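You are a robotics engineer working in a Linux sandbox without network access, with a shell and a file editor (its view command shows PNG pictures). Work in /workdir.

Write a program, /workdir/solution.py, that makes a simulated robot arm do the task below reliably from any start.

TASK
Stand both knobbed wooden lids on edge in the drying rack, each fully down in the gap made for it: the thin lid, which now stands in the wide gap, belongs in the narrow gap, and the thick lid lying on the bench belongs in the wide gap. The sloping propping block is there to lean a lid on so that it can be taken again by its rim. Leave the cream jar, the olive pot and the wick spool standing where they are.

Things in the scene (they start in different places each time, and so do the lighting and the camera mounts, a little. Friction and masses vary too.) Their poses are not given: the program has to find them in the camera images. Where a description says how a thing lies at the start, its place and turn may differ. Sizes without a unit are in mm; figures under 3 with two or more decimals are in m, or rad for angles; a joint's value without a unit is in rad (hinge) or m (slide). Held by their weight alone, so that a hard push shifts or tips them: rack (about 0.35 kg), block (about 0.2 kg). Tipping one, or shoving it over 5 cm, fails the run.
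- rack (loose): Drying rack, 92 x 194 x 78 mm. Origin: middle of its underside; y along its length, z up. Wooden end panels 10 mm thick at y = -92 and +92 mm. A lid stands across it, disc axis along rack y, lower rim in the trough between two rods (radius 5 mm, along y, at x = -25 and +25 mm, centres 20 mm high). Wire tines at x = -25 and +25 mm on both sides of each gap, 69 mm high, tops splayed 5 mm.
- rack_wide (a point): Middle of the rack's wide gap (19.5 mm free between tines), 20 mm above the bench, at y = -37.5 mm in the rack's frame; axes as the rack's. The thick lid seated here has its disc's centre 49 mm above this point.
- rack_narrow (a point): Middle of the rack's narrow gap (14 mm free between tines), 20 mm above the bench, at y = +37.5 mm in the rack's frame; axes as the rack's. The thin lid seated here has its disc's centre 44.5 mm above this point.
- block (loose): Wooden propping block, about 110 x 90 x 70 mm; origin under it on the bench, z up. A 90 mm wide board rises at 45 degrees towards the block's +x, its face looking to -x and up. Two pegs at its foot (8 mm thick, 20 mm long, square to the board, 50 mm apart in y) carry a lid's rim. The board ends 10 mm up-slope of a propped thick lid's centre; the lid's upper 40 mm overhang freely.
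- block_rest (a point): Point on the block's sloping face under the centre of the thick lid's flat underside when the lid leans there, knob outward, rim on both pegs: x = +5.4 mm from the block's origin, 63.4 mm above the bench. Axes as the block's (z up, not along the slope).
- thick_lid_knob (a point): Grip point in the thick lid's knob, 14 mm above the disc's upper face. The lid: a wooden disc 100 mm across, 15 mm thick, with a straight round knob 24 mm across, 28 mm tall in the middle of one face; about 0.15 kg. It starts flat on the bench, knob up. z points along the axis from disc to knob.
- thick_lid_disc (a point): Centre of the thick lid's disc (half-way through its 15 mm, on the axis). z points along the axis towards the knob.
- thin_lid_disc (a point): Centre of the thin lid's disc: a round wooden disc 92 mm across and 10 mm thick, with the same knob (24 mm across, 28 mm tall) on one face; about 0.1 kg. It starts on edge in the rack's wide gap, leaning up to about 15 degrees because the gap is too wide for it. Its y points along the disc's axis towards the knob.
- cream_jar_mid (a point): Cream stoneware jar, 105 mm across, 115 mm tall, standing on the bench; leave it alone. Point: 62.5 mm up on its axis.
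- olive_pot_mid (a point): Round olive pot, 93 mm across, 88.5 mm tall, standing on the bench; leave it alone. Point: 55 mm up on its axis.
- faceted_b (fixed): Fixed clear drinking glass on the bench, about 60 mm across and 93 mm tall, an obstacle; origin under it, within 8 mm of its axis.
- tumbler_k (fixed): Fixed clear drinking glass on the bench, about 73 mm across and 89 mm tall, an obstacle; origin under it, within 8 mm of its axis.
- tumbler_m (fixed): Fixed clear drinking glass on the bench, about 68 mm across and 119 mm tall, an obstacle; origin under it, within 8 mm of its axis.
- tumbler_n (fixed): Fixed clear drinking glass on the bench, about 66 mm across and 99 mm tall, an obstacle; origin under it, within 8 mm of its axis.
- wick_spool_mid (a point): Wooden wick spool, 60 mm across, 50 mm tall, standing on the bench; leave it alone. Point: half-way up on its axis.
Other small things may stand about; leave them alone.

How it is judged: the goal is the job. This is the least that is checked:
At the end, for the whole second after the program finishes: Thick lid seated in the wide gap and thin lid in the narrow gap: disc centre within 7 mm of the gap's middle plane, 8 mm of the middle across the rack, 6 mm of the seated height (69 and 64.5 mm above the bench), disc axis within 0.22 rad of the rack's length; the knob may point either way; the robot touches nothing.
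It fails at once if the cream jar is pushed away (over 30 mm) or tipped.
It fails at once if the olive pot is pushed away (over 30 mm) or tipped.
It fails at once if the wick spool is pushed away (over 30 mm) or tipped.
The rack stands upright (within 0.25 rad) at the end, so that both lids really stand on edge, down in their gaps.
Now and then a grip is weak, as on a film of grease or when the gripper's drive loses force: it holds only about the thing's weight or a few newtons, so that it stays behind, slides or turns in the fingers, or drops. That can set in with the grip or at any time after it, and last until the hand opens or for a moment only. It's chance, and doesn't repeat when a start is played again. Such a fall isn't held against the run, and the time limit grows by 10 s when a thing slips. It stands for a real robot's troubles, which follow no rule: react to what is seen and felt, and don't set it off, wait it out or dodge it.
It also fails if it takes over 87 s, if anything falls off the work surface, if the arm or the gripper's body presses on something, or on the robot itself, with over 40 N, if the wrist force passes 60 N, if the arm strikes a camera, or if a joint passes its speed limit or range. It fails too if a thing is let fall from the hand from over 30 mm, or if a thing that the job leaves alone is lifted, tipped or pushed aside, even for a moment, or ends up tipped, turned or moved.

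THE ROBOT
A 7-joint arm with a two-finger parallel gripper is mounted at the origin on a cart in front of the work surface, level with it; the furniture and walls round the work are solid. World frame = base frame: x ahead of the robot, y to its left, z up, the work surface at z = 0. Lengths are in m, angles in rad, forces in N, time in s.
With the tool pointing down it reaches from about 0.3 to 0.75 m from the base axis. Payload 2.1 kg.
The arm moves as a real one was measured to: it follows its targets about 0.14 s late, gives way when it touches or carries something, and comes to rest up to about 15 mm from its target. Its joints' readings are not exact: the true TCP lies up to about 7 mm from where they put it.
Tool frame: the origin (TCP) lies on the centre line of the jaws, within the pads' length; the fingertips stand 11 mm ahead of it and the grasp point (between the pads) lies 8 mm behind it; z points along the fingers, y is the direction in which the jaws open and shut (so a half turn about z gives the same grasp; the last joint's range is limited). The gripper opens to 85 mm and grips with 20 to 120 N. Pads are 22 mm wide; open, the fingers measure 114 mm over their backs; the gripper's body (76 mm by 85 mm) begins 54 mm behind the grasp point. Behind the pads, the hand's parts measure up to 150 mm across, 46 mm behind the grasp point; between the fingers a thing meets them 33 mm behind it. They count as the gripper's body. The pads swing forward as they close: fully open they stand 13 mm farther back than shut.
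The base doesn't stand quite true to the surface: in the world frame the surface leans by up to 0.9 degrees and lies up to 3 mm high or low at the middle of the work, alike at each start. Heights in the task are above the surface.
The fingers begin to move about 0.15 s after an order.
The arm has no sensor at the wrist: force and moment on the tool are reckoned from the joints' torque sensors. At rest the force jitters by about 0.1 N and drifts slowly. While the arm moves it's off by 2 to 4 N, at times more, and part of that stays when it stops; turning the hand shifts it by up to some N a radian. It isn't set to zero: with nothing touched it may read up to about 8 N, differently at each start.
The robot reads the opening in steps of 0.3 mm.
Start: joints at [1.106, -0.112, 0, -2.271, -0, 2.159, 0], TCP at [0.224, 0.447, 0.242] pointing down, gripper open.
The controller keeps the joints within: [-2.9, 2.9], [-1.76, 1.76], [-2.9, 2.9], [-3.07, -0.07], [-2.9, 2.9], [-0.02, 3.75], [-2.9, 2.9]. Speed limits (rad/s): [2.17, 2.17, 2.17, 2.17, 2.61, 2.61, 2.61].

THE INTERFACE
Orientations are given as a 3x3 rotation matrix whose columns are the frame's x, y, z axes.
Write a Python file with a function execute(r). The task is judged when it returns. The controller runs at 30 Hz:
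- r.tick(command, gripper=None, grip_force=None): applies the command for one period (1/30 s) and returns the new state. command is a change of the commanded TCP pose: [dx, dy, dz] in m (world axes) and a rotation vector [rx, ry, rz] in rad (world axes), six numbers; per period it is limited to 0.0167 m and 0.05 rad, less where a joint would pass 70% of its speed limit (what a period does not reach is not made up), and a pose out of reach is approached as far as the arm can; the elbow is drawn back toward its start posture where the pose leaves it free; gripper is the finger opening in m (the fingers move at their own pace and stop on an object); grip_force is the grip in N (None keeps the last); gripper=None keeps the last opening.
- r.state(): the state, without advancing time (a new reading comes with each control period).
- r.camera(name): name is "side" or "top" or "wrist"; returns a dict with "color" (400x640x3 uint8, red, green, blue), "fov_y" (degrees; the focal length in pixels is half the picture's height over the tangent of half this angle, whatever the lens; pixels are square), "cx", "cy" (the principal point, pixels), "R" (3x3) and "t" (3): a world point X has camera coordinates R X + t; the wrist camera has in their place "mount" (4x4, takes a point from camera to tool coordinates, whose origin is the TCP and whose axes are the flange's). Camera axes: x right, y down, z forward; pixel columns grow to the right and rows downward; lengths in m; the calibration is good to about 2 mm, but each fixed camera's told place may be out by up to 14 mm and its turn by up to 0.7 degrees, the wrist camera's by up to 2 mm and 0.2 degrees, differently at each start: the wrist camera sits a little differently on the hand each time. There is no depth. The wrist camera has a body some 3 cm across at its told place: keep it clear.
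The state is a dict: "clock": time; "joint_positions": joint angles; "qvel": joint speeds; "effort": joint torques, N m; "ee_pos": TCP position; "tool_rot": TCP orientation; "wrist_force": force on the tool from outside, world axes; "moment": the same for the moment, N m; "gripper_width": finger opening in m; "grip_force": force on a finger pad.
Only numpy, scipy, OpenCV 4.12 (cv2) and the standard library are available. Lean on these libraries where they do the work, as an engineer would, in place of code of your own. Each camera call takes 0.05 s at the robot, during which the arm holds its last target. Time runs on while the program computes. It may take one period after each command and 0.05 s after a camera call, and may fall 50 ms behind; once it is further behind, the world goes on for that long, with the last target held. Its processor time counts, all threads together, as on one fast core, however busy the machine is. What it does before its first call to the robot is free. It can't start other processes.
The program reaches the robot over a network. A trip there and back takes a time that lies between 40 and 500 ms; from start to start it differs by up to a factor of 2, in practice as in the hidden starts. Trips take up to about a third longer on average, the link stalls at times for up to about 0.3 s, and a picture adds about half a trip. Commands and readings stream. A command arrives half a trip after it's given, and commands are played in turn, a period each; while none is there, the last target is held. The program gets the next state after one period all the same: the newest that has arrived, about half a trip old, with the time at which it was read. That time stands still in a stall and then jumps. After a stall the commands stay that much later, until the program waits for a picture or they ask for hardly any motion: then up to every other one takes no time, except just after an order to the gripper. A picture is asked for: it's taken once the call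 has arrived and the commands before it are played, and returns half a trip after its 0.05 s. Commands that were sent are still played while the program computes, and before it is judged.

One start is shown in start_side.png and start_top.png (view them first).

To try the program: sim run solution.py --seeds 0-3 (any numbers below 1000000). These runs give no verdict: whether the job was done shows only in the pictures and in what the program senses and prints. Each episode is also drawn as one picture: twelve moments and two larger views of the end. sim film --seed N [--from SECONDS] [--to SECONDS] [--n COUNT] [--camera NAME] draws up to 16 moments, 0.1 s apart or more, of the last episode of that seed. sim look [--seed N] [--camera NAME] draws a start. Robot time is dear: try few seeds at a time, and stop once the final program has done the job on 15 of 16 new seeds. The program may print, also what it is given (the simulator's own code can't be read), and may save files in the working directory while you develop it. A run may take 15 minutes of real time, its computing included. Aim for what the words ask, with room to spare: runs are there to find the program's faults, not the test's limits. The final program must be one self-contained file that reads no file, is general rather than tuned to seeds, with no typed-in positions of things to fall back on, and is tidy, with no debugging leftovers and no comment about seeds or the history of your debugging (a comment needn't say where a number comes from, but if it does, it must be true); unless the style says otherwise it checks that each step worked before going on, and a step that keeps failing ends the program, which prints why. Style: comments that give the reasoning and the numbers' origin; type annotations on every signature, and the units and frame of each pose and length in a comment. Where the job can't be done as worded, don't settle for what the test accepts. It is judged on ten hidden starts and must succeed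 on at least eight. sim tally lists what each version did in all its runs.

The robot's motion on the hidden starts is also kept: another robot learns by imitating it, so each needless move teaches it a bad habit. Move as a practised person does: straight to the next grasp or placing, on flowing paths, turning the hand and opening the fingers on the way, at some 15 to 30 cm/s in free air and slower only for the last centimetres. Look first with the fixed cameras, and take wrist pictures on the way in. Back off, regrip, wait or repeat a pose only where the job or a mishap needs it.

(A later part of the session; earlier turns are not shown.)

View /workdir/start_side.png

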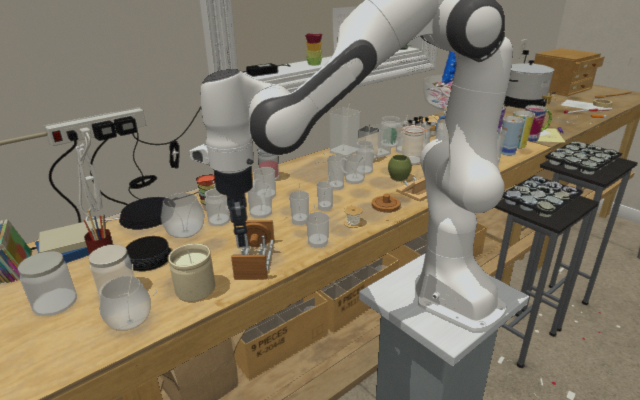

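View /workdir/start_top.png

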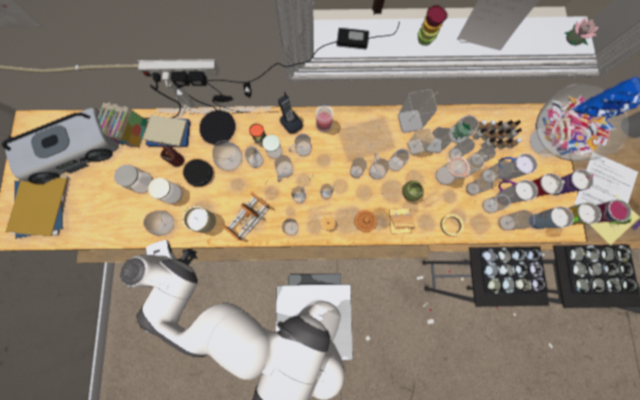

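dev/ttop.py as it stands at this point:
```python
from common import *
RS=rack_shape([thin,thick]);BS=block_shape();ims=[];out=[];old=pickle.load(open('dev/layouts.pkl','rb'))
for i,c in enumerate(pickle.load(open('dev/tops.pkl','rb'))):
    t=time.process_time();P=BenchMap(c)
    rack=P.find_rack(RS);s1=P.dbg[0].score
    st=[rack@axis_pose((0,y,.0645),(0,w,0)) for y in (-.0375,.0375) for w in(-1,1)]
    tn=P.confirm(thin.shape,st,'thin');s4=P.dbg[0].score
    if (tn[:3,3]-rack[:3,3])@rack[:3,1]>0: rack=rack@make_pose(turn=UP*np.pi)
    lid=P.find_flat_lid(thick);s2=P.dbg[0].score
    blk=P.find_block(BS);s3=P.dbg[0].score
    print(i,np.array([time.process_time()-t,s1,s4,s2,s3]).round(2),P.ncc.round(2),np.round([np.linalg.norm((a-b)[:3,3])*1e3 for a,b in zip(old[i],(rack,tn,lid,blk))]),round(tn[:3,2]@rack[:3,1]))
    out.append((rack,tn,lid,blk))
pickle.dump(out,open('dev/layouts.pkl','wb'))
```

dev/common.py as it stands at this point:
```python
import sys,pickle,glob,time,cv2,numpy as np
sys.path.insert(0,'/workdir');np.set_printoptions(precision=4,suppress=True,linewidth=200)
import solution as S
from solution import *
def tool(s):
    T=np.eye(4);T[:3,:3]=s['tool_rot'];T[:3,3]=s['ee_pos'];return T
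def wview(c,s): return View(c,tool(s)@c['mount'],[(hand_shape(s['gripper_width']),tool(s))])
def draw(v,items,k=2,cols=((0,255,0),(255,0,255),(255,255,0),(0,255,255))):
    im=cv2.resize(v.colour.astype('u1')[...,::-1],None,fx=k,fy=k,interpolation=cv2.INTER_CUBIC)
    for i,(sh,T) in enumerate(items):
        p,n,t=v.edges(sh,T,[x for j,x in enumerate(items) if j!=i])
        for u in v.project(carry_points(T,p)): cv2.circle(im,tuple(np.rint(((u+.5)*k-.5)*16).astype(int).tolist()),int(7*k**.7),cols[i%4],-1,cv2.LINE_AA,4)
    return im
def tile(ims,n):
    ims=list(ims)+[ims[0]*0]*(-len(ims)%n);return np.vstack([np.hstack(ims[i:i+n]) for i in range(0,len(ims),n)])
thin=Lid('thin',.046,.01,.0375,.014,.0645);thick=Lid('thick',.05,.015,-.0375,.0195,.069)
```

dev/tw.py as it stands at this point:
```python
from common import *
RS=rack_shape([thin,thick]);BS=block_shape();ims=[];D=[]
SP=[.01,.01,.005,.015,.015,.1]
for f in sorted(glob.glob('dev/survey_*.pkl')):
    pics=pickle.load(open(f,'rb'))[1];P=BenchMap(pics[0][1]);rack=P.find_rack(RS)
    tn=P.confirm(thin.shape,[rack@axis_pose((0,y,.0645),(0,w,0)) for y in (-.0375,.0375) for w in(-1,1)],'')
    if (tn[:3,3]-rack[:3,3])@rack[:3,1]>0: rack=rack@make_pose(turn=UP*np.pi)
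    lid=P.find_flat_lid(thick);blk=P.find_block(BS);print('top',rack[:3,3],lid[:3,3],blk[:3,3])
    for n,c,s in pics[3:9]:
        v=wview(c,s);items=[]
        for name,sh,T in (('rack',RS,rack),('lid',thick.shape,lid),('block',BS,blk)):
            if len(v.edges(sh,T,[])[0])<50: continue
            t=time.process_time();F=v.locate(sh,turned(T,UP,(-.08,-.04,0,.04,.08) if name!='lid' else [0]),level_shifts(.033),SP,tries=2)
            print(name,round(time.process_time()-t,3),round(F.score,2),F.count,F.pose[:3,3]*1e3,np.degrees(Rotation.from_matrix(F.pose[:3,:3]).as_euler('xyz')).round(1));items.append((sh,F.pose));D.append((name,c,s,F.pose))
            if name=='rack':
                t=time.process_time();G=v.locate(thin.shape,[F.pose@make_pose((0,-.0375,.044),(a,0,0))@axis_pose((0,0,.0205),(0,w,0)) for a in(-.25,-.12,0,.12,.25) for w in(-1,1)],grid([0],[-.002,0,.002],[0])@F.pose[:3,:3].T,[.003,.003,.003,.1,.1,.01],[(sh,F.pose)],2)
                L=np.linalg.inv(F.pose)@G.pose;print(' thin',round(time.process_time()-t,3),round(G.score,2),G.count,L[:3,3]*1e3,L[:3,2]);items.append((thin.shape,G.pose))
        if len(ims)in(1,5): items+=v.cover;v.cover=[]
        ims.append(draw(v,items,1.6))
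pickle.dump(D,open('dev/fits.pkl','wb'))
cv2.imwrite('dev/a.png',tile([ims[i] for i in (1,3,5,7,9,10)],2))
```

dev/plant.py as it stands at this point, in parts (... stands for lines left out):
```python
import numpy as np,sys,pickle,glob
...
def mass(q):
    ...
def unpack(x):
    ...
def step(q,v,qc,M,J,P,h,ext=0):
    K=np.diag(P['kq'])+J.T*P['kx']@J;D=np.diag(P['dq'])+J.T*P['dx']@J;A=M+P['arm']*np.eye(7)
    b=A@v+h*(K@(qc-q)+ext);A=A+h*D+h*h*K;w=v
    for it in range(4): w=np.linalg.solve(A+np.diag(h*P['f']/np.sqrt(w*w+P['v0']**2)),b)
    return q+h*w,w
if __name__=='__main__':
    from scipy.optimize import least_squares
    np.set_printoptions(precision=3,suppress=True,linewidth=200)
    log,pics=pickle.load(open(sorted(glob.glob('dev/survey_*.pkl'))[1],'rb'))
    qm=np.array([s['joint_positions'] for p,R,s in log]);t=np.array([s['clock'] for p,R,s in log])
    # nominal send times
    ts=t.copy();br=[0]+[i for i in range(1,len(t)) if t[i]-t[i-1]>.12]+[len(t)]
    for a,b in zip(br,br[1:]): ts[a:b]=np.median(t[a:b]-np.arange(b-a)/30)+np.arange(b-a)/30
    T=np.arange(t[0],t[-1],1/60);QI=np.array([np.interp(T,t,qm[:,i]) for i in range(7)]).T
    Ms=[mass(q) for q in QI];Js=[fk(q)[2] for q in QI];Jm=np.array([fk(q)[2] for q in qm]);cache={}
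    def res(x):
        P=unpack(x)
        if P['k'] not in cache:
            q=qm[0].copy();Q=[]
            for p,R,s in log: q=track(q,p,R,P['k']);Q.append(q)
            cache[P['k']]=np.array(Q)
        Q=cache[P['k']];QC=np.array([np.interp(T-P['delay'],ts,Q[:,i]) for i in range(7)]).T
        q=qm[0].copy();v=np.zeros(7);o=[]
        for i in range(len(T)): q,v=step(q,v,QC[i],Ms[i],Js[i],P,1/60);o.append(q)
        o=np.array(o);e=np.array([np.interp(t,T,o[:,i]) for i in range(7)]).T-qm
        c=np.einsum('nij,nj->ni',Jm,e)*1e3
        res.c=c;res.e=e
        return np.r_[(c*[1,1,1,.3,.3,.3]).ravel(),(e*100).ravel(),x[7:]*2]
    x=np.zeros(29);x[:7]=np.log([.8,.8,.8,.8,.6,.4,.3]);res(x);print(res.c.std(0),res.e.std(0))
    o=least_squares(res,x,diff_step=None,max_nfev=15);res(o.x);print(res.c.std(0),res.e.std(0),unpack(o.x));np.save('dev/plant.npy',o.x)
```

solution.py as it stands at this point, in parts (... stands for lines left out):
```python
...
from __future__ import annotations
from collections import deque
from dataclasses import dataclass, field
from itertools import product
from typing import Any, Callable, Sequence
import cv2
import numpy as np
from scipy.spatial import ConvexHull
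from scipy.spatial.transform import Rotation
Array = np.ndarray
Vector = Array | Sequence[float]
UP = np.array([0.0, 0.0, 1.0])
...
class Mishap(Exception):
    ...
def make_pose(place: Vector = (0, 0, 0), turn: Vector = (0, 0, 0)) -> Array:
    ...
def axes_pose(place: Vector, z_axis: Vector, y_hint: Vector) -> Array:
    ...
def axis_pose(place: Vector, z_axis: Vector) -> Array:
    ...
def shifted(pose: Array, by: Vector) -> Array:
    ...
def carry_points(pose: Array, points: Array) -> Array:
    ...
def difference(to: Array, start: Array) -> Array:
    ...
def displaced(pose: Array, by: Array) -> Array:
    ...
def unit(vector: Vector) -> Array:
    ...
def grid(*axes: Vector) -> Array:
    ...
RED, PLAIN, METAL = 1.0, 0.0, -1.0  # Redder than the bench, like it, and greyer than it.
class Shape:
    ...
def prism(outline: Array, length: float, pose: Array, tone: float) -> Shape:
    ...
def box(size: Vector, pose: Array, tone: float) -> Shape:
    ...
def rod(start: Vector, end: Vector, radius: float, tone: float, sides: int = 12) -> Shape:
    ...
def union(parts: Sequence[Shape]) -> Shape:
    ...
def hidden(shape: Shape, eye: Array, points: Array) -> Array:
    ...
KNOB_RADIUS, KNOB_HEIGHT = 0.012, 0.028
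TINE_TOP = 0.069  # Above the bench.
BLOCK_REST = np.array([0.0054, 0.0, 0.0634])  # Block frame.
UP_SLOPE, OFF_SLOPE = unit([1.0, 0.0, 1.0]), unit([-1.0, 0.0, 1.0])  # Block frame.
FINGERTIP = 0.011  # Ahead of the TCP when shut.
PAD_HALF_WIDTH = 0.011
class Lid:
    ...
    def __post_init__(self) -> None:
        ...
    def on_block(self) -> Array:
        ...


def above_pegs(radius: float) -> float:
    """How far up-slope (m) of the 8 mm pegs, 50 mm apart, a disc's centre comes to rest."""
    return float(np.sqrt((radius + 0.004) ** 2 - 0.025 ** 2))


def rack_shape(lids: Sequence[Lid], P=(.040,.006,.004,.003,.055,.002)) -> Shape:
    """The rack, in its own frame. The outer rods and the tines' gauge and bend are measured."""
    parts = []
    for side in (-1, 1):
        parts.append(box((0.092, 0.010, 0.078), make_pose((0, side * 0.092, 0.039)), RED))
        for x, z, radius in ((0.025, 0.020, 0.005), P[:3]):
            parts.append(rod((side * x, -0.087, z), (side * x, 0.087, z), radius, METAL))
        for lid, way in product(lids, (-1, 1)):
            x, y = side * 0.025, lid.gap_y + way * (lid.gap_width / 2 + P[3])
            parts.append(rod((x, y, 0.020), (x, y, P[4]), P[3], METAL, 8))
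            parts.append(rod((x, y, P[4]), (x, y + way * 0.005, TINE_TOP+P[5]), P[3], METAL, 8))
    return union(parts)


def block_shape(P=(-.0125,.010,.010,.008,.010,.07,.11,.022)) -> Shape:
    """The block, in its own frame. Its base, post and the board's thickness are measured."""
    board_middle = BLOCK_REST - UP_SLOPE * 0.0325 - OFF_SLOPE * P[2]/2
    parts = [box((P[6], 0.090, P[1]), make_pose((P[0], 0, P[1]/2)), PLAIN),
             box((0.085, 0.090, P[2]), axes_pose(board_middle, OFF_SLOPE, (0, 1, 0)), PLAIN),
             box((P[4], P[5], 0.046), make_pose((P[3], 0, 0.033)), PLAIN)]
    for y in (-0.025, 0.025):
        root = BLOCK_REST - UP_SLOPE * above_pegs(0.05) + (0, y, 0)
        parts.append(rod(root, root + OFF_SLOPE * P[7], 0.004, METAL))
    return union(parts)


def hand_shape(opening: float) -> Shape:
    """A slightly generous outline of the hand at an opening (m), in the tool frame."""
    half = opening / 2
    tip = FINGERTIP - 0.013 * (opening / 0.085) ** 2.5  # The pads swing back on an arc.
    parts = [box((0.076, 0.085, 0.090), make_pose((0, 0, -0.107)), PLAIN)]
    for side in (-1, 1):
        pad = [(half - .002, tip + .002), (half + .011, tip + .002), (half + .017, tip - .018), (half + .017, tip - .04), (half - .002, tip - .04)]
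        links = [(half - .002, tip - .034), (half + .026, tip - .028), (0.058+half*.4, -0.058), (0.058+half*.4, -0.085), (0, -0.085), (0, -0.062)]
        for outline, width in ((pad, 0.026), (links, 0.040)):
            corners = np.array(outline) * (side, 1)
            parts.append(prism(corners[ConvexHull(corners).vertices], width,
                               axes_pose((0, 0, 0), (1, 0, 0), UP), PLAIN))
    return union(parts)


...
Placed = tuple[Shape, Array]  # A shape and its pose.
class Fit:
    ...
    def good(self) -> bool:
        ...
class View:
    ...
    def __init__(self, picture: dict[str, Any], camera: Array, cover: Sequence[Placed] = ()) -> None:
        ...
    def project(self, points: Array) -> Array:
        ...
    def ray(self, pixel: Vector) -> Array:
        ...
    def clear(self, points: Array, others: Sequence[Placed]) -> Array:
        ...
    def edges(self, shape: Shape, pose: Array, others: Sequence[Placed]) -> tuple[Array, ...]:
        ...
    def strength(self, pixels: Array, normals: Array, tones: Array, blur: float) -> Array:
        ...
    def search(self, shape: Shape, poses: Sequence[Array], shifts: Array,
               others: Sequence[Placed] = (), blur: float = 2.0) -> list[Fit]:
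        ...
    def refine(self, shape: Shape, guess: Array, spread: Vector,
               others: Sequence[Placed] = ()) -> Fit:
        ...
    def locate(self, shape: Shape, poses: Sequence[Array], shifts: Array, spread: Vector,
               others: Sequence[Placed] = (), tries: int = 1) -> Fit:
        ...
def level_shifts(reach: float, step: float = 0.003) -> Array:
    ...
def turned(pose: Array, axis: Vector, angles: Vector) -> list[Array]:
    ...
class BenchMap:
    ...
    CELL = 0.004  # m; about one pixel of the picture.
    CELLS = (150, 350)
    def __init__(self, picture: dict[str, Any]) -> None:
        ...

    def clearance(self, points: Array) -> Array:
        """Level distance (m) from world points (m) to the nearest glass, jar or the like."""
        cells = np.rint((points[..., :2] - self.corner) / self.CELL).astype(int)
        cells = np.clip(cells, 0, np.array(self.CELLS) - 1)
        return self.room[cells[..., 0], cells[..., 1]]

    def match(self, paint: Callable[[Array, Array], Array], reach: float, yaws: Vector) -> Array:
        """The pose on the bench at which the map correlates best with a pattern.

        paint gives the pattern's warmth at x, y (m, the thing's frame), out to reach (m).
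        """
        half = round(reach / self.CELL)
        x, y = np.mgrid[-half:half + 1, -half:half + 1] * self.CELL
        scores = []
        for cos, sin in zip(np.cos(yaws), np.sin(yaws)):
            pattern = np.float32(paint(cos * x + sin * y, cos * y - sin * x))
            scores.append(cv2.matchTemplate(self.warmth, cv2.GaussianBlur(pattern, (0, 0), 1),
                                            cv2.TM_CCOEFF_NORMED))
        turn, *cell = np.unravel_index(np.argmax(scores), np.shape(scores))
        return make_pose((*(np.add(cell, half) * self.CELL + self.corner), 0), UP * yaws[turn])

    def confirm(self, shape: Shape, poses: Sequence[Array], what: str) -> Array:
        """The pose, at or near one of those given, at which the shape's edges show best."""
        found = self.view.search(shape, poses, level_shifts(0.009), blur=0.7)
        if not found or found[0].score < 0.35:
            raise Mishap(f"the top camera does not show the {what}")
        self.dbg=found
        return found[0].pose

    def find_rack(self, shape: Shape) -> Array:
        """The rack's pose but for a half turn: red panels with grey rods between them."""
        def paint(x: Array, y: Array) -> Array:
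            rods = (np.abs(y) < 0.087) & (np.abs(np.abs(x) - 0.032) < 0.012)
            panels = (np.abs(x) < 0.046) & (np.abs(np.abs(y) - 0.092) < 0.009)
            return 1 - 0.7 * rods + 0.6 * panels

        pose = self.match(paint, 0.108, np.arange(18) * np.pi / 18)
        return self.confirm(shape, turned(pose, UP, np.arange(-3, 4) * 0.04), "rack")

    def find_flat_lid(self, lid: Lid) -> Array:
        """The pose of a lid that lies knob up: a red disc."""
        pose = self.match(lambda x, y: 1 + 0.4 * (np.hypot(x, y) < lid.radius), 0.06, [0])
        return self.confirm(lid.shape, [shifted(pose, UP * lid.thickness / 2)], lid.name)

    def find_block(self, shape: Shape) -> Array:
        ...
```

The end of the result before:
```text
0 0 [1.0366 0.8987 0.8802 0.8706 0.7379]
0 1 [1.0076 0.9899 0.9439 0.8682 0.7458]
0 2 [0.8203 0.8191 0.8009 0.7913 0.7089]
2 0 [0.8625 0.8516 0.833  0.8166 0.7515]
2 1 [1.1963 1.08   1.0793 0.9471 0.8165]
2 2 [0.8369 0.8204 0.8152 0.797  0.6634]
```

```bash
cd /workdir; python3 - <<'EOF'
s=open('dev/p3_vision.py').read()
a=s.index("    def match(");b=s.index("    def confirm")
s=s[:a]+'''    def match(self, paint: Callable[[Array, Array], Array], reach: float,
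              yaws: Vector) -> list[Array]:
        """The two poses on the bench at which the map correlates best with a pattern.

        paint gives the pattern's warmth at x, y (m, the thing's frame), out to reach (m).
        """
        half = round(reach / self.CELL)
        x, y = np.mgrid[-half:half + 1, -half:half + 1] * self.CELL
        patterns = np.float32([paint(cos * x + sin * y, cos * y - sin * x)
                               for cos, sin in zip(np.cos(yaws), np.sin(yaws))])
        # Clipped, so that gaudy clutter can't outweigh the right shape.
        warmth = np.clip(self.warmth, patterns.min(), patterns.max())
        scores = np.array([cv2.matchTemplate(warmth, cv2.GaussianBlur(pattern, (0, 0), 1),
                                             cv2.TM_CCOEFF) for pattern in patterns])
        best, poses = scores.max(0), []
        for _ in range(2):
            column, row = cv2.minMaxLoc(best)[3]
            place = (np.array([row, column]) + half) * self.CELL + self.corner
            poses.append(make_pose((*place, 0), UP * yaws[scores[:, row, column].argmax()]))
            cv2.circle(best, (column, row), 6, 0, -1)
        return poses

'''+s[b:]
s=s.replace('''        pose = self.match(paint, 0.108, np.arange(18) * np.pi / 18)
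        return self.confirm(shape, turned(pose, UP, np.arange(-3, 4) * 0.04), "rack")''','''        matches = self.match(paint, 0.108, np.arange(18) * np.pi / 18)
        poses = [pose for match in matches for pose in turned(match, UP, (-0.06, 0, 0.06))]
        return self.confirm(shape, poses, "rack")''')
s=s.replace('''        pose = self.match(lambda x, y: 1 + 0.4 * (np.hypot(x, y) < lid.radius), 0.06, [0])
        return self.confirm(lid.shape, [shifted(pose, UP * lid.thickness / 2)], lid.name)''','''        matches = self.match(lambda x, y: 1 + 0.4 * (np.hypot(x, y) < lid.radius), 0.06, [0])
        poses = [shifted(match, UP * lid.thickness / 2) for match in matches]
        return self.confirm(lid.shape, poses, lid.name)''')
open('dev/p3_vision.py','w').write(s)
EOF
cat dev/p[1-9]_*.py > solution.py; export OMP_NUM_THREADS=1; python3 dev/ttop.py | paste - -; python3 dev/tw.py | tail -22
```

View /workdir/dev/a.png

```text
0 [0.09 0.64 0.78 0.77 0.78] [0.32 0.08] [0. 1. 0. 0.] 1	1 [0.08 0.69 0.79 0.78 0.66] [0.25 0.  ] [0. 0. 0. 0.] 1
2 [0.08 0.64 0.94 0.76 0.81] [0.29 0.06] [2. 1. 0. 0.] 1	3 [0.08 0.59 0.77 0.75 0.71] [0.41 0.  ] [3. 5. 0. 1.] 1
4 [0.08 0.67 0.9  0.82 0.83] [0.3 0.1] [0. 0. 1. 2.] 1	5 [0.08 0.69 0.91 0.77 0.78] [0.28 0.  ] [0. 0. 0. 7.] 1
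6 [0.08 0.63 0.82 0.78 0.78] [0.24 0.  ] [0. 0. 0. 2.] 1	7 [0.08 0.7  0.89 0.8  0.77] [0.34 0.  ] [0. 0. 0. 3.] 1
8 [0.08 0.73 0.92 0.81 0.9 ] [0.31 0.  ] [0. 0. 0. 1.] 1	9 [0.08 0.71 0.87 0.79 0.79] [0.38 0.  ] [0. 0. 0. 2.] 1
10 [0.08 0.64 0.79 0.76 0.77] [0.43 0.  ] [0. 0. 0. 5.] 1	11 [0.08 0.67 0.82 0.76 0.81] [0.31 0.05] [0. 0. 0. 1.] 1
12 [0.08 0.67 0.89 0.76 0.69] [0.31 0.  ] [0. 0. 2. 6.] 1	13 [0.08 0.66 0.92 0.74 0.7 ] [0.34 0.  ] [0. 0. 0. 4.] 1
14 [0.08 0.65 0.8  0.77 0.73] [0.42 0.05] [0. 0. 2. 2.] 1	15 [0.08 0.67 0.81 0.77 0.79] [0.28 0.  ] [0. 3. 0. 3.] 1
16 [0.08 0.68 0.96 0.8  0.75] [0.38 0.  ] [4. 3. 0. 3.] 1	17 [0.08 0.58 0.7  0.74 0.67] [0.25 0.  ] [0. 0. 5. 2.] 1
18 [0.08 0.7  0.84 0.75 0.62] [0.37 0.  ] [0. 0. 2. 2.] 1	19 [0.08 0.65 0.82 0.77 0.83] [0.44 0.  ] [0. 0. 0. 1.] 1
20 [0.08 0.59 0.65 0.77 0.61] [0.33 0.  ] [  0.   0.   0. 399.] 1	21 [0.08 0.61 0.9  0.76 0.7 ] [0.37 0.06] [0. 0. 4. 3.] 1
22 [0.08 0.68 0.85 0.78 0.79] [0.28 0.  ] [4. 0. 0. 2.] 1	23 [0.08 0.64 0.88 0.75 0.49] [0.39 0.06] [ 0.  0.  0. 76.] 1
24 [0.08 0.62 0.77 0.77 0.84] [0.25 0.06] [0. 2. 0. 2.] 1	25 [0.08 0.6  0.86 0.79 0.78] [0.16 0.  ] [0. 4. 1. 2.] 1
26 [0.08 0.67 0.88 0.73 0.57] [0.51 0.  ] [0. 0. 0. 1.] 1	27 [0.08 0.67 0.96 0.77 0.75] [0.34 0.  ] [0. 0. 0. 5.] 1
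28 [0.08 0.65 0.83 0.77 0.68] [0.4  0.05] [0. 2. 0. 1.] 1	29 [0.06 0.66 0.8  0.77 0.73] [0.46 0.  ] [0. 0. 0. 4.] 1
30 [0.05 0.67 0.82 0.77 0.66] [0.42 0.  ] [4. 2. 1. 1.] 1	31 [0.05 0.62 0.8  0.81 0.77] [0.23 0.05] [4. 1. 0. 3.] 1
32 [0.05 0.67 0.73 0.78 0.72] [0.32 0.  ] [3. 0. 0. 1.] 1	33 [0.05 0.69 0.92 0.76 0.69] [0.42 0.07] [0. 0. 0. 1.] 1
34 [0.05 0.65 0.78 0.78 0.77] [0.23 0.  ] [0. 0. 2. 1.] 1	35 [0.06 0.63 0.91 0.73 0.65] [0.32 0.  ] [ 0.  0.  0. 10.] 1
36 [0.05 0.62 0.88 0.79 0.63] [0.34 0.  ] [0. 0. 0. 7.] 1	37 [0.05 0.68 0.82 0.75 0.67] [0.37 0.05] [0. 1. 2. 3.] 1
38 [0.05 0.65 0.77 0.77 0.77] [0.32 0.05] [0. 0. 0. 0.] 1	39 [0.05 0.72 0.9  0.75 0.77] [0.42 0.  ] [0. 0. 0. 0.] 1
40 [0.05 0.6  0.93 0.76 0.65] [0.33 0.  ] [0. 0. 0. 8.] 1	41 [0.05 0.68 0.79 0.73 0.69] [0.42 0.  ] [0. 0. 0. 4.] 1
42 [0.05 0.66 0.81 0.77 0.63] [0.35 0.  ] [1. 1. 0. 1.] 1	43 [0.05 0.68 0.86 0.75 0.8 ] [0.31 0.07] [0. 0. 0. 3.] 1
44 [0.05 0.66 0.92 0.78 0.65] [0.31 0.09] [0. 2. 0. 2.] 1	45 [0.05 0.7  0.81 0.76 0.64] [0.16 0.  ] [0. 0. 0. 2.] 1
46 [0.05 0.66 0.79 0.75 0.83] [0.33 0.12] [0. 3. 0. 3.] 1	47 [0.06 0.7  0.87 0.77 0.68] [0.49 0.  ] [0. 0. 0. 4.] 1
48 [0.05 0.73 0.89 0.78 0.71] [0.3 0. ] [0. 0. 1. 0.] 1	49 [0.05 0.64 0.87 0.77 0.78] [0.42 0.  ] [0. 0. 0. 1.] 1
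50 [0.05 0.69 0.82 0.74 0.53] [0.4 0. ] [0. 0. 1. 8.] 1	51 [0.05 0.71 0.95 0.76 0.62] [0.39 0.05] [ 0.  0.  0. 14.] 1
52 [0.05 0.65 0.79 0.75 0.7 ] [0.38 0.  ] [0. 0. 0. 3.] 1	53 [0.05 0.67 0.94 0.77 0.68] [0.36 0.  ] [1. 1. 1. 3.] 1
54 [0.05 0.62 0.74 0.76 0.63] [0.27 0.05] [3. 2. 0. 4.] 1	55 [0.05 0.67 0.94 0.79 0.72] [0.32 0.  ] [7. 4. 0. 2.] 1
56 [0.05 0.74 0.87 0.8  0.8 ] [0.31 0.07] [0. 0. 0. 2.] 1	57 [0.05 0.69 0.88 0.78 0.71] [0.38 0.  ] [0. 0. 1. 3.] 1
58 [0.06 0.64 0.78 0.76 0.57] [0.43 0.  ] [1. 1. 0. 3.] 1	59 [0.06 0.64 0.91 0.74 0.65] [0.45 0.06] [3. 0. 0. 1.] 1
lid 0.016 0.74 119 [ 543.5941 -188.4561    7.1816] [-0.1 -0.4  0.1]
block 0.042 0.67 248 [ 528.6918 -354.7629   -0.5897] [   0.7    1.1 -172. ]
lid 0.017 0.78 130 [ 541.9344 -188.617     8.0061] [ 0.  -0.4  0. ]
block 0.038 0.63 184 [ 527.2743 -354.7923   -0.9343] [   0.3    0.4 -171. ]
lid 0.021 0.78 130 [ 541.9178 -188.4669    7.8632] [ 0.1 -0.4 -0.1]
block 0.04 0.65 149 [ 527.7089 -355.1454   -1.6162] [   0.5    0.5 -171.2]
top [ 0.482 -0.372  0.   ] [ 0.504  -0.163   0.0075] [0.5602 0.2126 0.    ]
block 0.054 0.73 189 [555.3653 216.1695  -1.263 ] [   0.6    0.4 -172.4]
block 0.05 0.74 205 [555.8731 217.5741  -0.7092] [   0.3    1.1 -171.3]
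rack 0.063 0.6 255 [ 482.5281 -371.8325   -1.6741] [   1.4    0.7 -173.8]
 thin 0.015 0.94 29 [ -0.2273 -30.8455  64.6553] [ 0.0238  0.9591 -0.2821]
lid 0.009 0.66 131 [ 507.722  -160.388     6.7891] [-0.1 -0.1  0.1]
block 0.037 0.69 218 [557.4991 218.5544   0.3016] [  -0.7    0.8 -171.6]
rack 0.072 0.63 582 [ 483.3007 -368.6996    0.3407] [   1.5    1.  -174.4]
 thin 0.016 0.8 84 [ -0.209  -29.6094  63.3722] [ 0.0016  0.949  -0.3154]
lid 0.009 0.71 129 [ 509.0274 -159.3864    6.8104] [ 0.1 -0.2 -0.2]
rack 0.065 0.6 429 [ 482.8036 -368.6452    1.5947] [   1.3    0.8 -174.2]
 thin 0.015 0.78 66 [ -0.1762 -29.441   62.9802] [ 0.0075  0.9496 -0.3134]
lid 0.009 0.73 129 [ 508.624  -160.0891    7.1979] [ 0.1 -0.2 -0. ]
rack 0.057 0.65 304 [ 482.7508 -368.7202    0.8264] [   1.2    0.9 -174.3]
 thin 0.012 0.86 39 [ -0.2595 -30.1715  64.5401] [-0.0053  0.9533 -0.3021]
lid 0.01 0.74 129 [ 508.5822 -160.0882    7.3148] [ 0.1 -0.2 -0.1]
```

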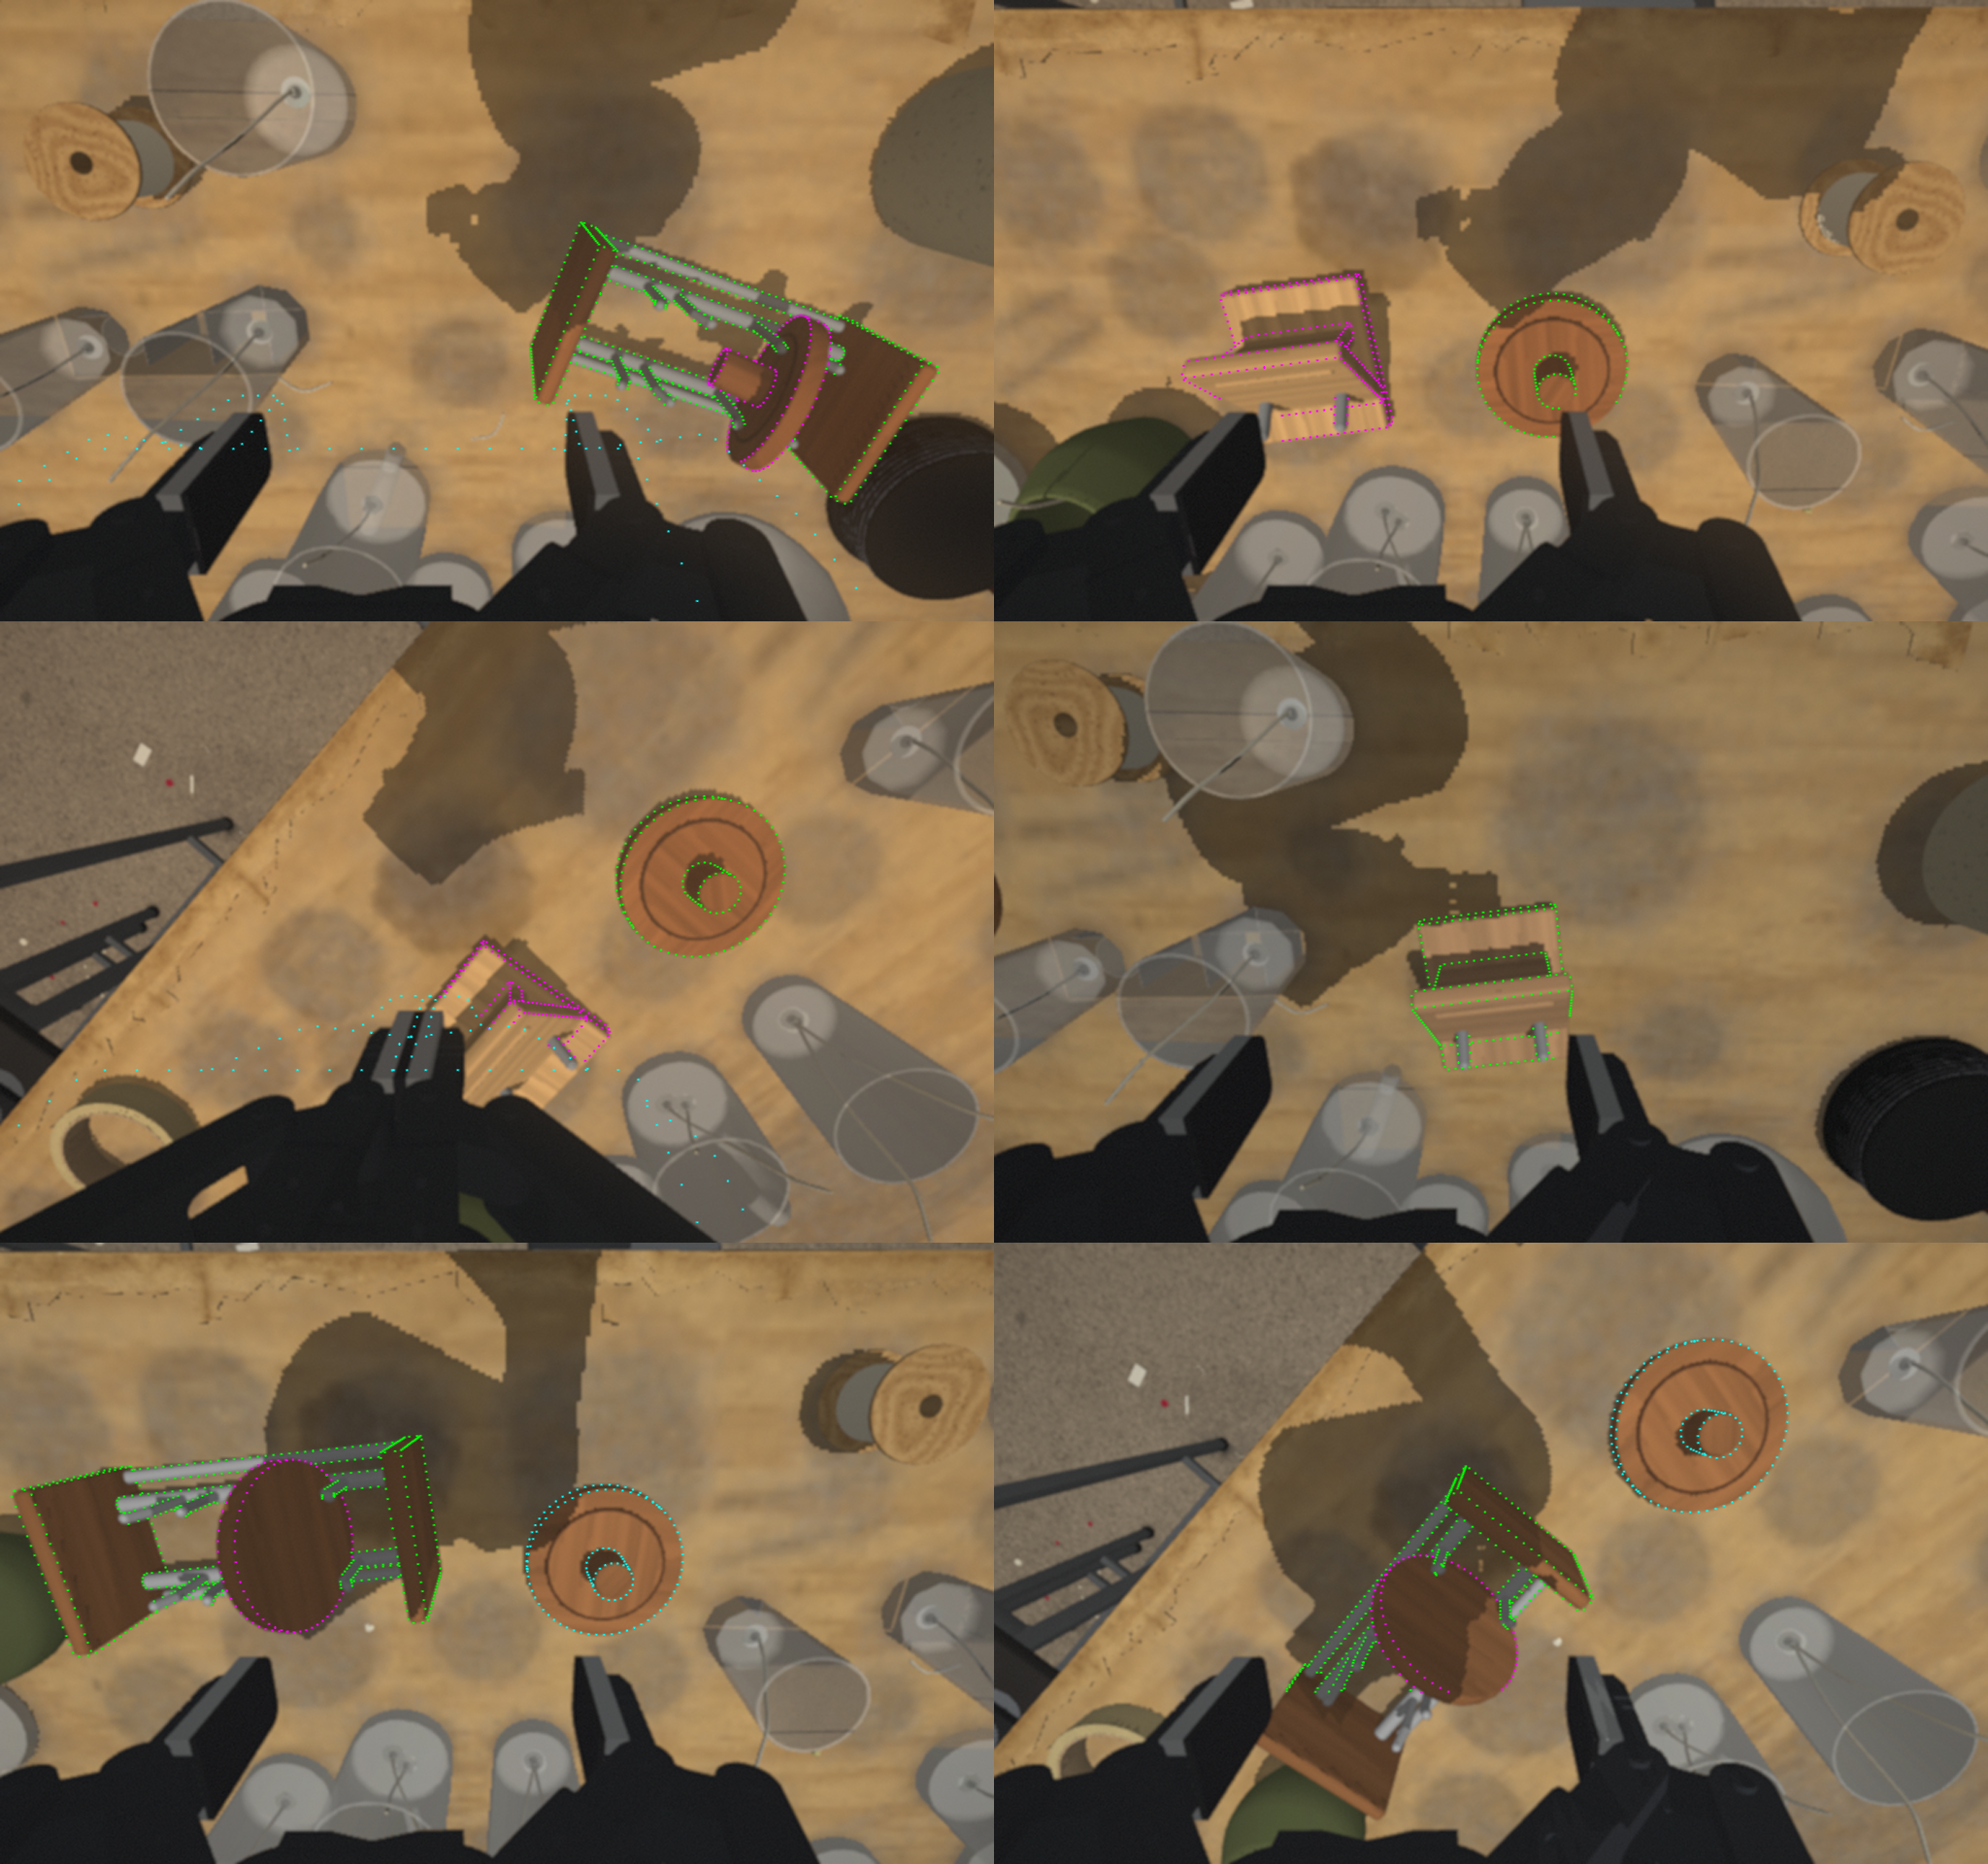

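```bash
cd /workdir; python3 - <<'EOF'
s=open('dev/p2_things.py').read()
s=s.replace("box((0.076, 0.085, 0.090), make_pose((0, 0, -0.107)), PLAIN)","box((0.064, 0.085, 0.070), make_pose((0, 0, -0.113)), PLAIN)")
s=s.replace("(half + .011, tip + .002), (half + .017, tip - .018), (half + .017, tip - .04)","(half + .009, tip + .002), (half + .016, tip - .016), (half + .016, tip - .04)").replace("tip + .002","tip + .001")
s=s.replace("links = [(half - .002, tip - .034), (half + .026, tip - .028), (0.058+half*.4, -0.058), (0.058+half*.4, -0.085), (0, -0.085), (0, -0.062)]","links = [(half, tip - .042), (half + .032, tip - .036), (0.06+half*.4, -0.07), (0.06+half*.4, -0.09), (.008, -0.09)]").replace("(pad, 0.026), (links, 0.040)","(pad, 0.025), (links, 0.036)")
s=s.replace("P=(.040,.006,.004,.003,.055,.002)","P=(.040,.006,.004,.003,.055,.002,.092,.010,.078,.005,.003)").replace("box((0.092, 0.010, 0.078), make_pose((0, side * 0.092, 0.039))","box(P[6:9], make_pose((0, side * 0.092, P[8]/2))").replace("(0.025, 0.020, 0.005), P","(0.025, 0.020, P[9]), P").replace("lid.gap_width / 2 + P[3]","lid.gap_width / 2 + P[10]")
s=s.replace(".07,.11,.022)",".07,.11,.022,.09,.09,0)").replace("(P[6], 0.090,","(P[6], P[8],").replace("(0.085, 0.090,","(0.085, P[9],").replace("UP_SLOPE * 0.0325","UP_SLOPE * (0.0325+P[10])")
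open('dev/p2_things.py','w').write(s)
EOF
cat dev/p[1-9]_*.py > solution.py
cat > dev/cal.py <<'EOF'
from common import *
D=pickle.load(open('dev/fits.pkl','rb'));SP=[.01,.01,.005,.015,.015,.1]
tn={}
for name,mk in (('block',block_shape),('rack',rack_shape)):
    P=np.array(mk.__defaults__[0]);V=[[wview(c,s),T,[]] for n,c,s,T in D if n==name]
    f=(lambda P:mk(P)) if name=='block' else (lambda P:mk([thin,thick],P))
    if name=='rack':
        for v in V:v[2]=[(thin.shape,v[1]@axis_pose((0,-.031,.0635),(0,.95,-.31)))]
    def sc(P):
        sh=f(P);o=[]
        for v,T,ot in V:
            p,n,t=v.edges(sh,T,ot);o+=list(np.sqrt(v.strength(v.project(carry_points(T,p))[None],n,t,.7)[0]))
        return np.mean(o)
    for it in range(4):
        for v in V:v[1]=v[0].refine(f(P),v[1],SP,v[2]).pose
        for i in range(len(P)):
            ds=np.array([-3,-2,-1,-.5,0,.5,1,2,3])*1e-3*(1 if it<2 else .4);ds=ds[(P[i]+ds>.0015)|(P[i]<=.002)];e=np.eye(len(P))[i]
            P=P+e*ds[np.argmax([sc(P+e*d) for d in ds])]
        print(name,P*1e3,sc(P))
    for v,T,o in V:print(T[:3,3]*1e3,np.degrees(Rotation.from_matrix(T[:3,:3]).as_euler('xyz')).round(1))
    tn[name]=[draw(v,[(f(P),T)],4,[(255,0,255)]) for v,T,o in V]
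    tn[name]=[cv2.getRectSubPix(im,(1000,700),tuple(v.project(T[:3,3]+[0,0,.04])*4)) for im,(v,T,o) in zip(tn[name],V)]
ims=[]
for n,c,s,T in (D[0],D[9]):
    v=wview(c,s);it=v.cover;v.cover=[];ims.append(cv2.resize(draw(v,it,2,[(0,255,0)]),(1000,700)))
cv2.imwrite('dev/a.png',tile([tn['block'][0],tn['block'][5],tn['rack'][1],tn['rack'][3]]+ims,2))
EOF
OMP_NUM_THREADS=1 python3 dev/cal.py
```

View /workdir/dev/a.png

```text
block [-13.   11.   10.5   5.   12.   70.5 109.5  23.   91.   88.    2. ] 0.8954982036109721
block [-13.   11.5  10.5   5.   12.5  70.  109.5  23.   90.   88.    2.5] 0.8993636810755873
block [-13.2  11.3  10.5   5.   12.5  69.6 109.3  22.6  89.2  87.6   2.7] 0.9014947706402322
block [-13.4  11.1  10.5   5.   12.5  69.4 109.1  22.6  89.   87.2   2.9] 0.9023777445807719
[ 525.7296 -355.0242    1.1964] [   1.4    1.1 -172.1]
[ 527.464  -354.2262    0.5915] [   1.2    1.5 -172.1]
[ 525.7991 -353.732     1.5877] [   0.9    1.5 -172. ]
[ 526.8728 -355.7549   -5.2253] [   0.8    0.1 -172.2]
[552.4673 216.8039   3.1334] [   0.9    0.9 -171.8]
[553.0938 217.1309   3.0375] [   0.5    1.  -171.2]
[555.8966 216.4758   2.4488] [  -1.2    0.8 -171.5]
rack [40.5  9.   4.   3.  57.   1.  91.   9.  78.   5.   3. ] 1.0228326713363283
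rack [40.5  9.   4.   3.5 57.   0.  91.   9.  78.   5.   3. ] 1.0380342466541084
rack [40.5  8.8  4.   3.3 57.4  0.  90.8  9.  78.2  5.   3.2] 1.0423501585176194
rack [40.5  8.6  3.8  3.3 57.4  0.  91.   9.  78.2  5.   3.2] 1.043674917356154
[542.0259 344.0633  -0.5611] [ -1.5   1.7 161.9]
[540.9257 344.0812  -0.9882] [ -1.3   1.4 161.6]
[ 482.7477 -370.372     1.1117] [   1.9    1.1 -173.5]
[ 483.3653 -368.4661    0.4941] [   1.4    1.5 -174.3]
[ 482.9654 -368.7973    0.9749] [   1.4    1.4 -174.1]
[ 482.994  -368.3091    1.7855] [   1.2    1.6 -173.9]
```

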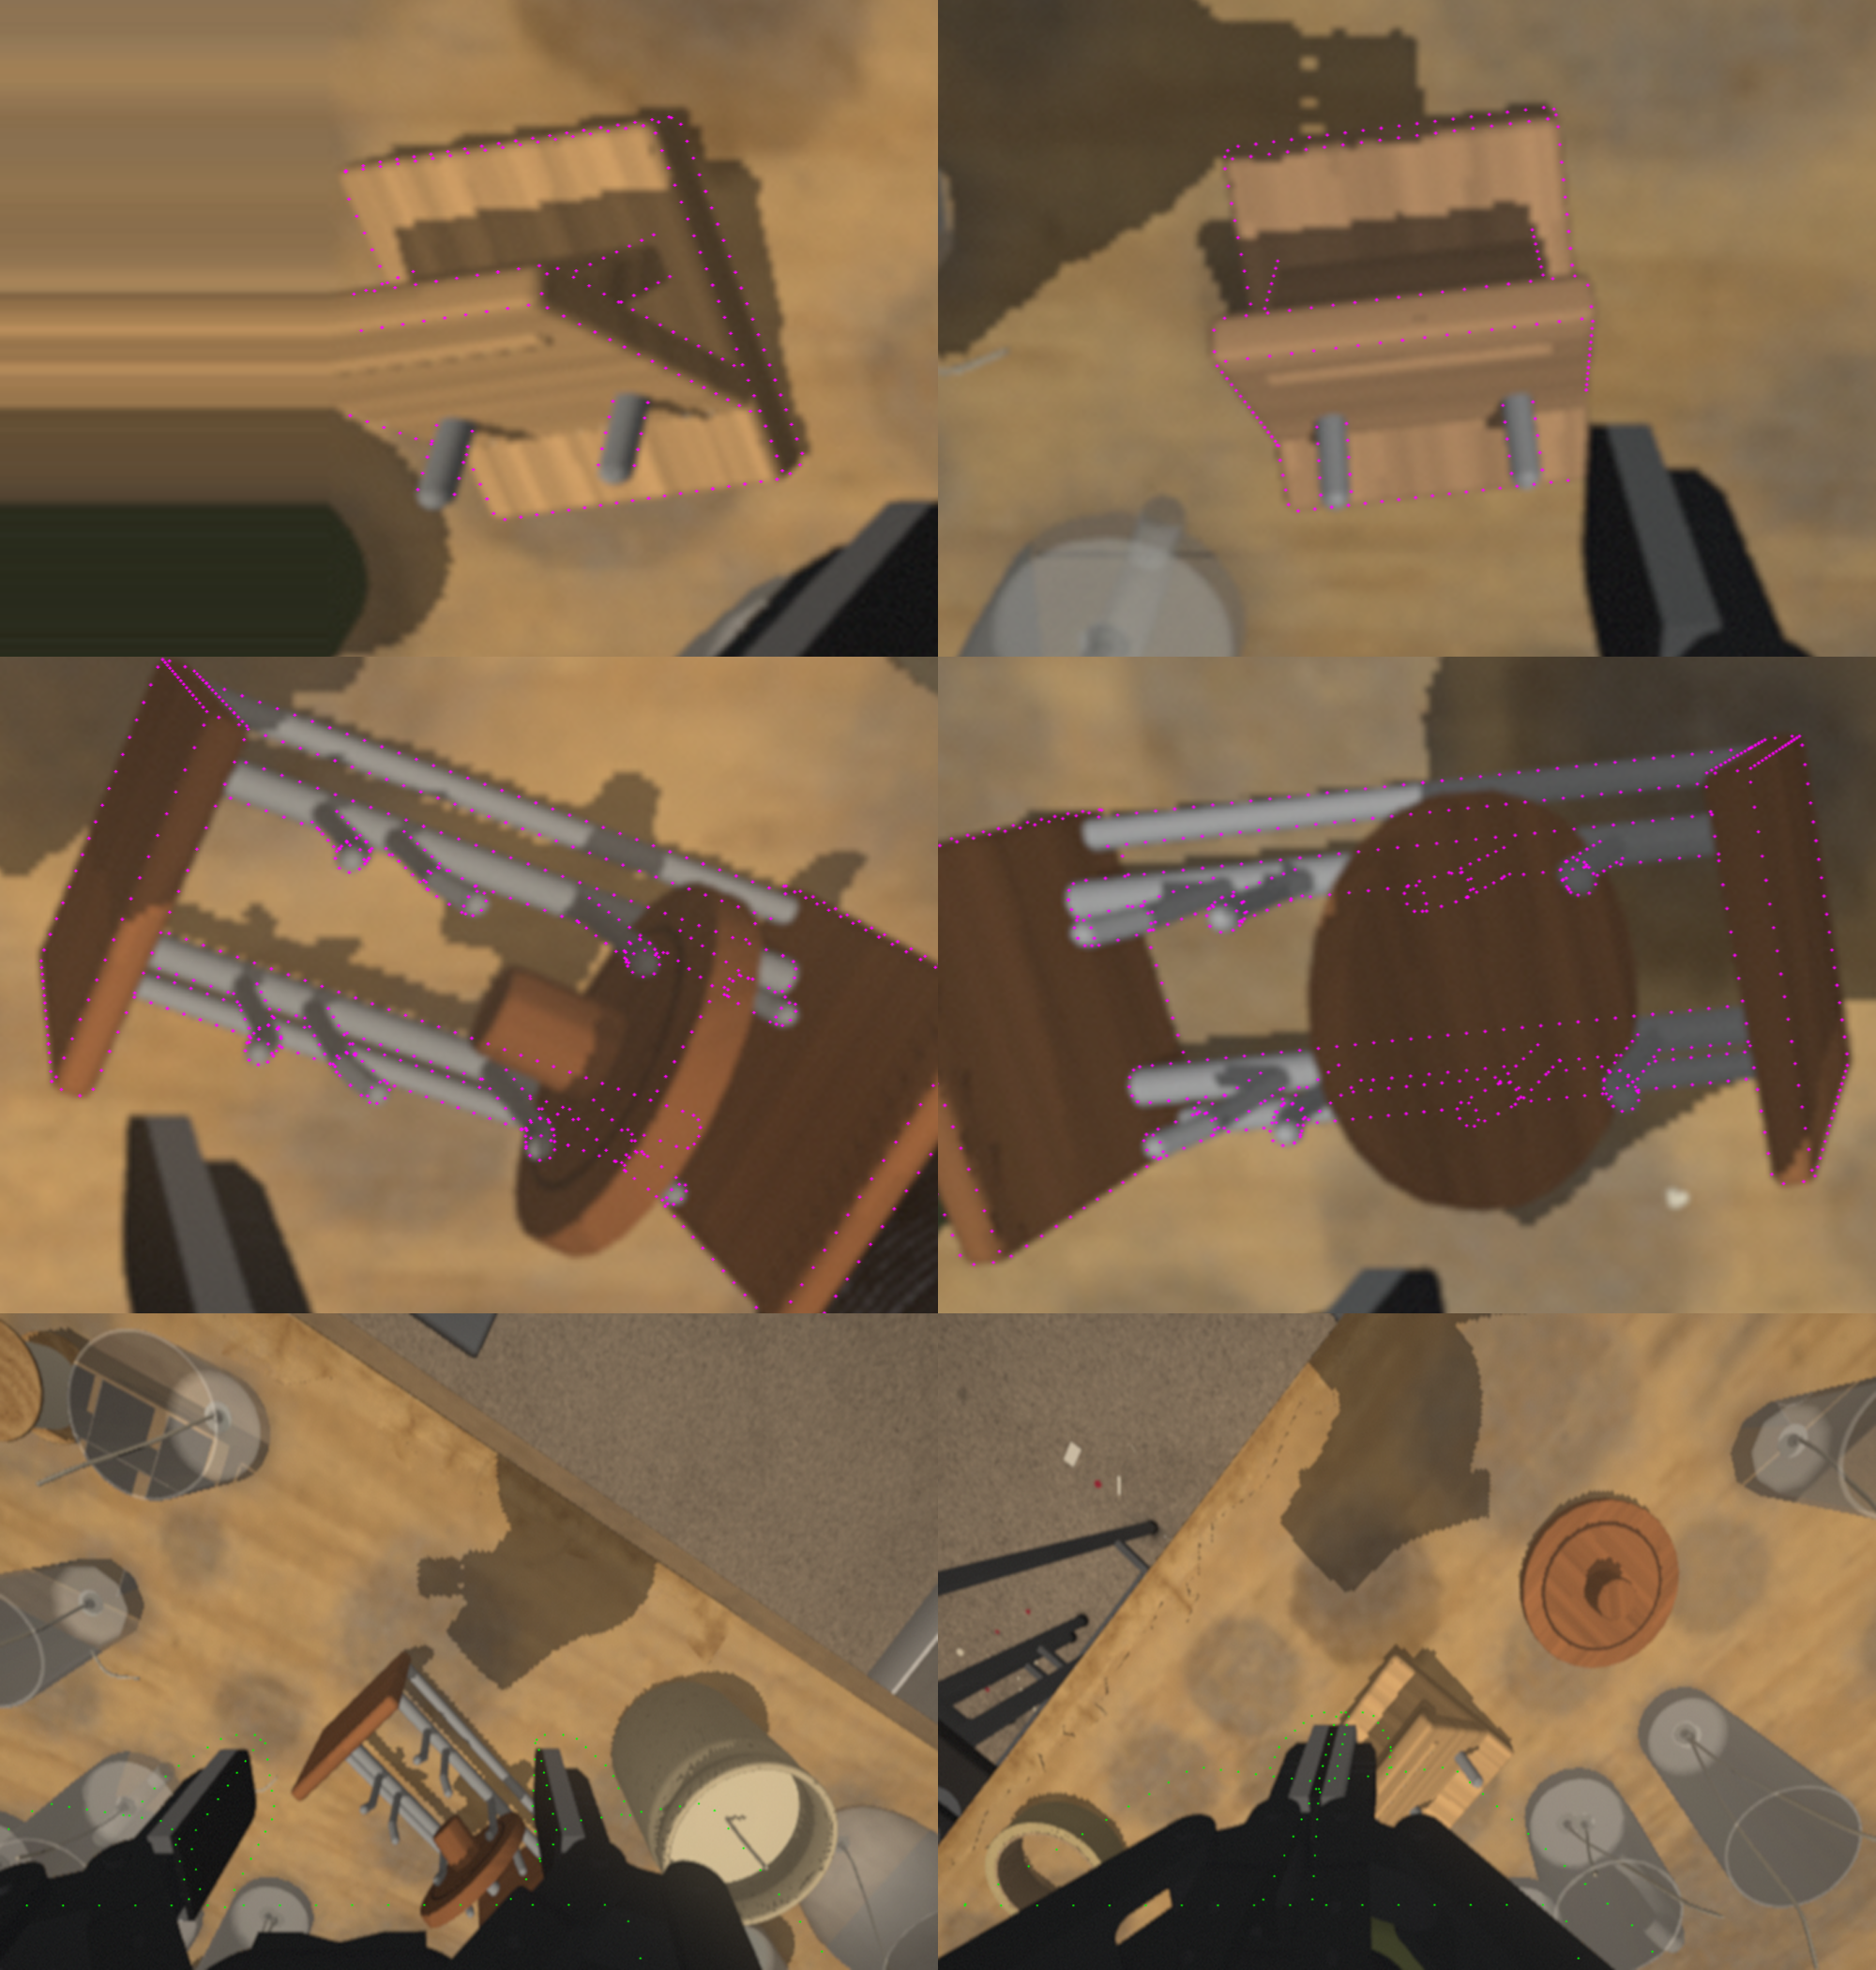

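```bash
cd /workdir; sed -i 's/kx=KX\*np/kx=0*KX*np/; s/dx=DX\*np/dx=0*DX*np/; s/x\[7:\]\*2\]/x[7:]*6]/; s/res(o.x);print(res.c.std(0),res.e.std(0),unpack(o.x))/res(o.x);P=unpack(o.x);print(res.c.std(0),res.e.std(0),P,"\\nplay",P["f"]\/P["kq"]*1e3,"lag",P["dq"]\/P["kq"])/' dev/plant.py; OMP_NUM_THREADS=1 python3 dev/plant.py
```

```text
[ 7.629 13.278  5.282  7.709 12.213 33.268] [0.019 0.007 0.013 0.007 0.006 0.005 0.009]
[1.739 0.868 1.184 3.278 2.771 5.164] [0.007 0.007 0.007 0.007 0.004 0.005 0.007] {'f': array([0.496, 1.352, 0.293, 0.965, 0.702, 0.046, 0.394]), 'kq': array([172.166,  67.602, 195.742,  48.287,  39.299,   5.125,  22.032]), 'dq': array([27.259, 12.447, 24.532,  8.282,  6.14 ,  0.79 ,  3.175]), 'kx': array([0., 0., 0., 0., 0., 0.]), 'dx': array([0., 0., 0., 0., 0., 0.]), 'arm': np.float64(0.1996714582020895), 'k': np.float64(0.022306772868947652), 'delay': np.float64(0.06544757158834423), 'v0': np.float64(0.0008065870995861323)} 
play [ 2.881 20.     1.499 19.981 17.854  8.948 17.889] lag [0.158 0.184 0.125 0.172 0.156 0.154 0.144]
```

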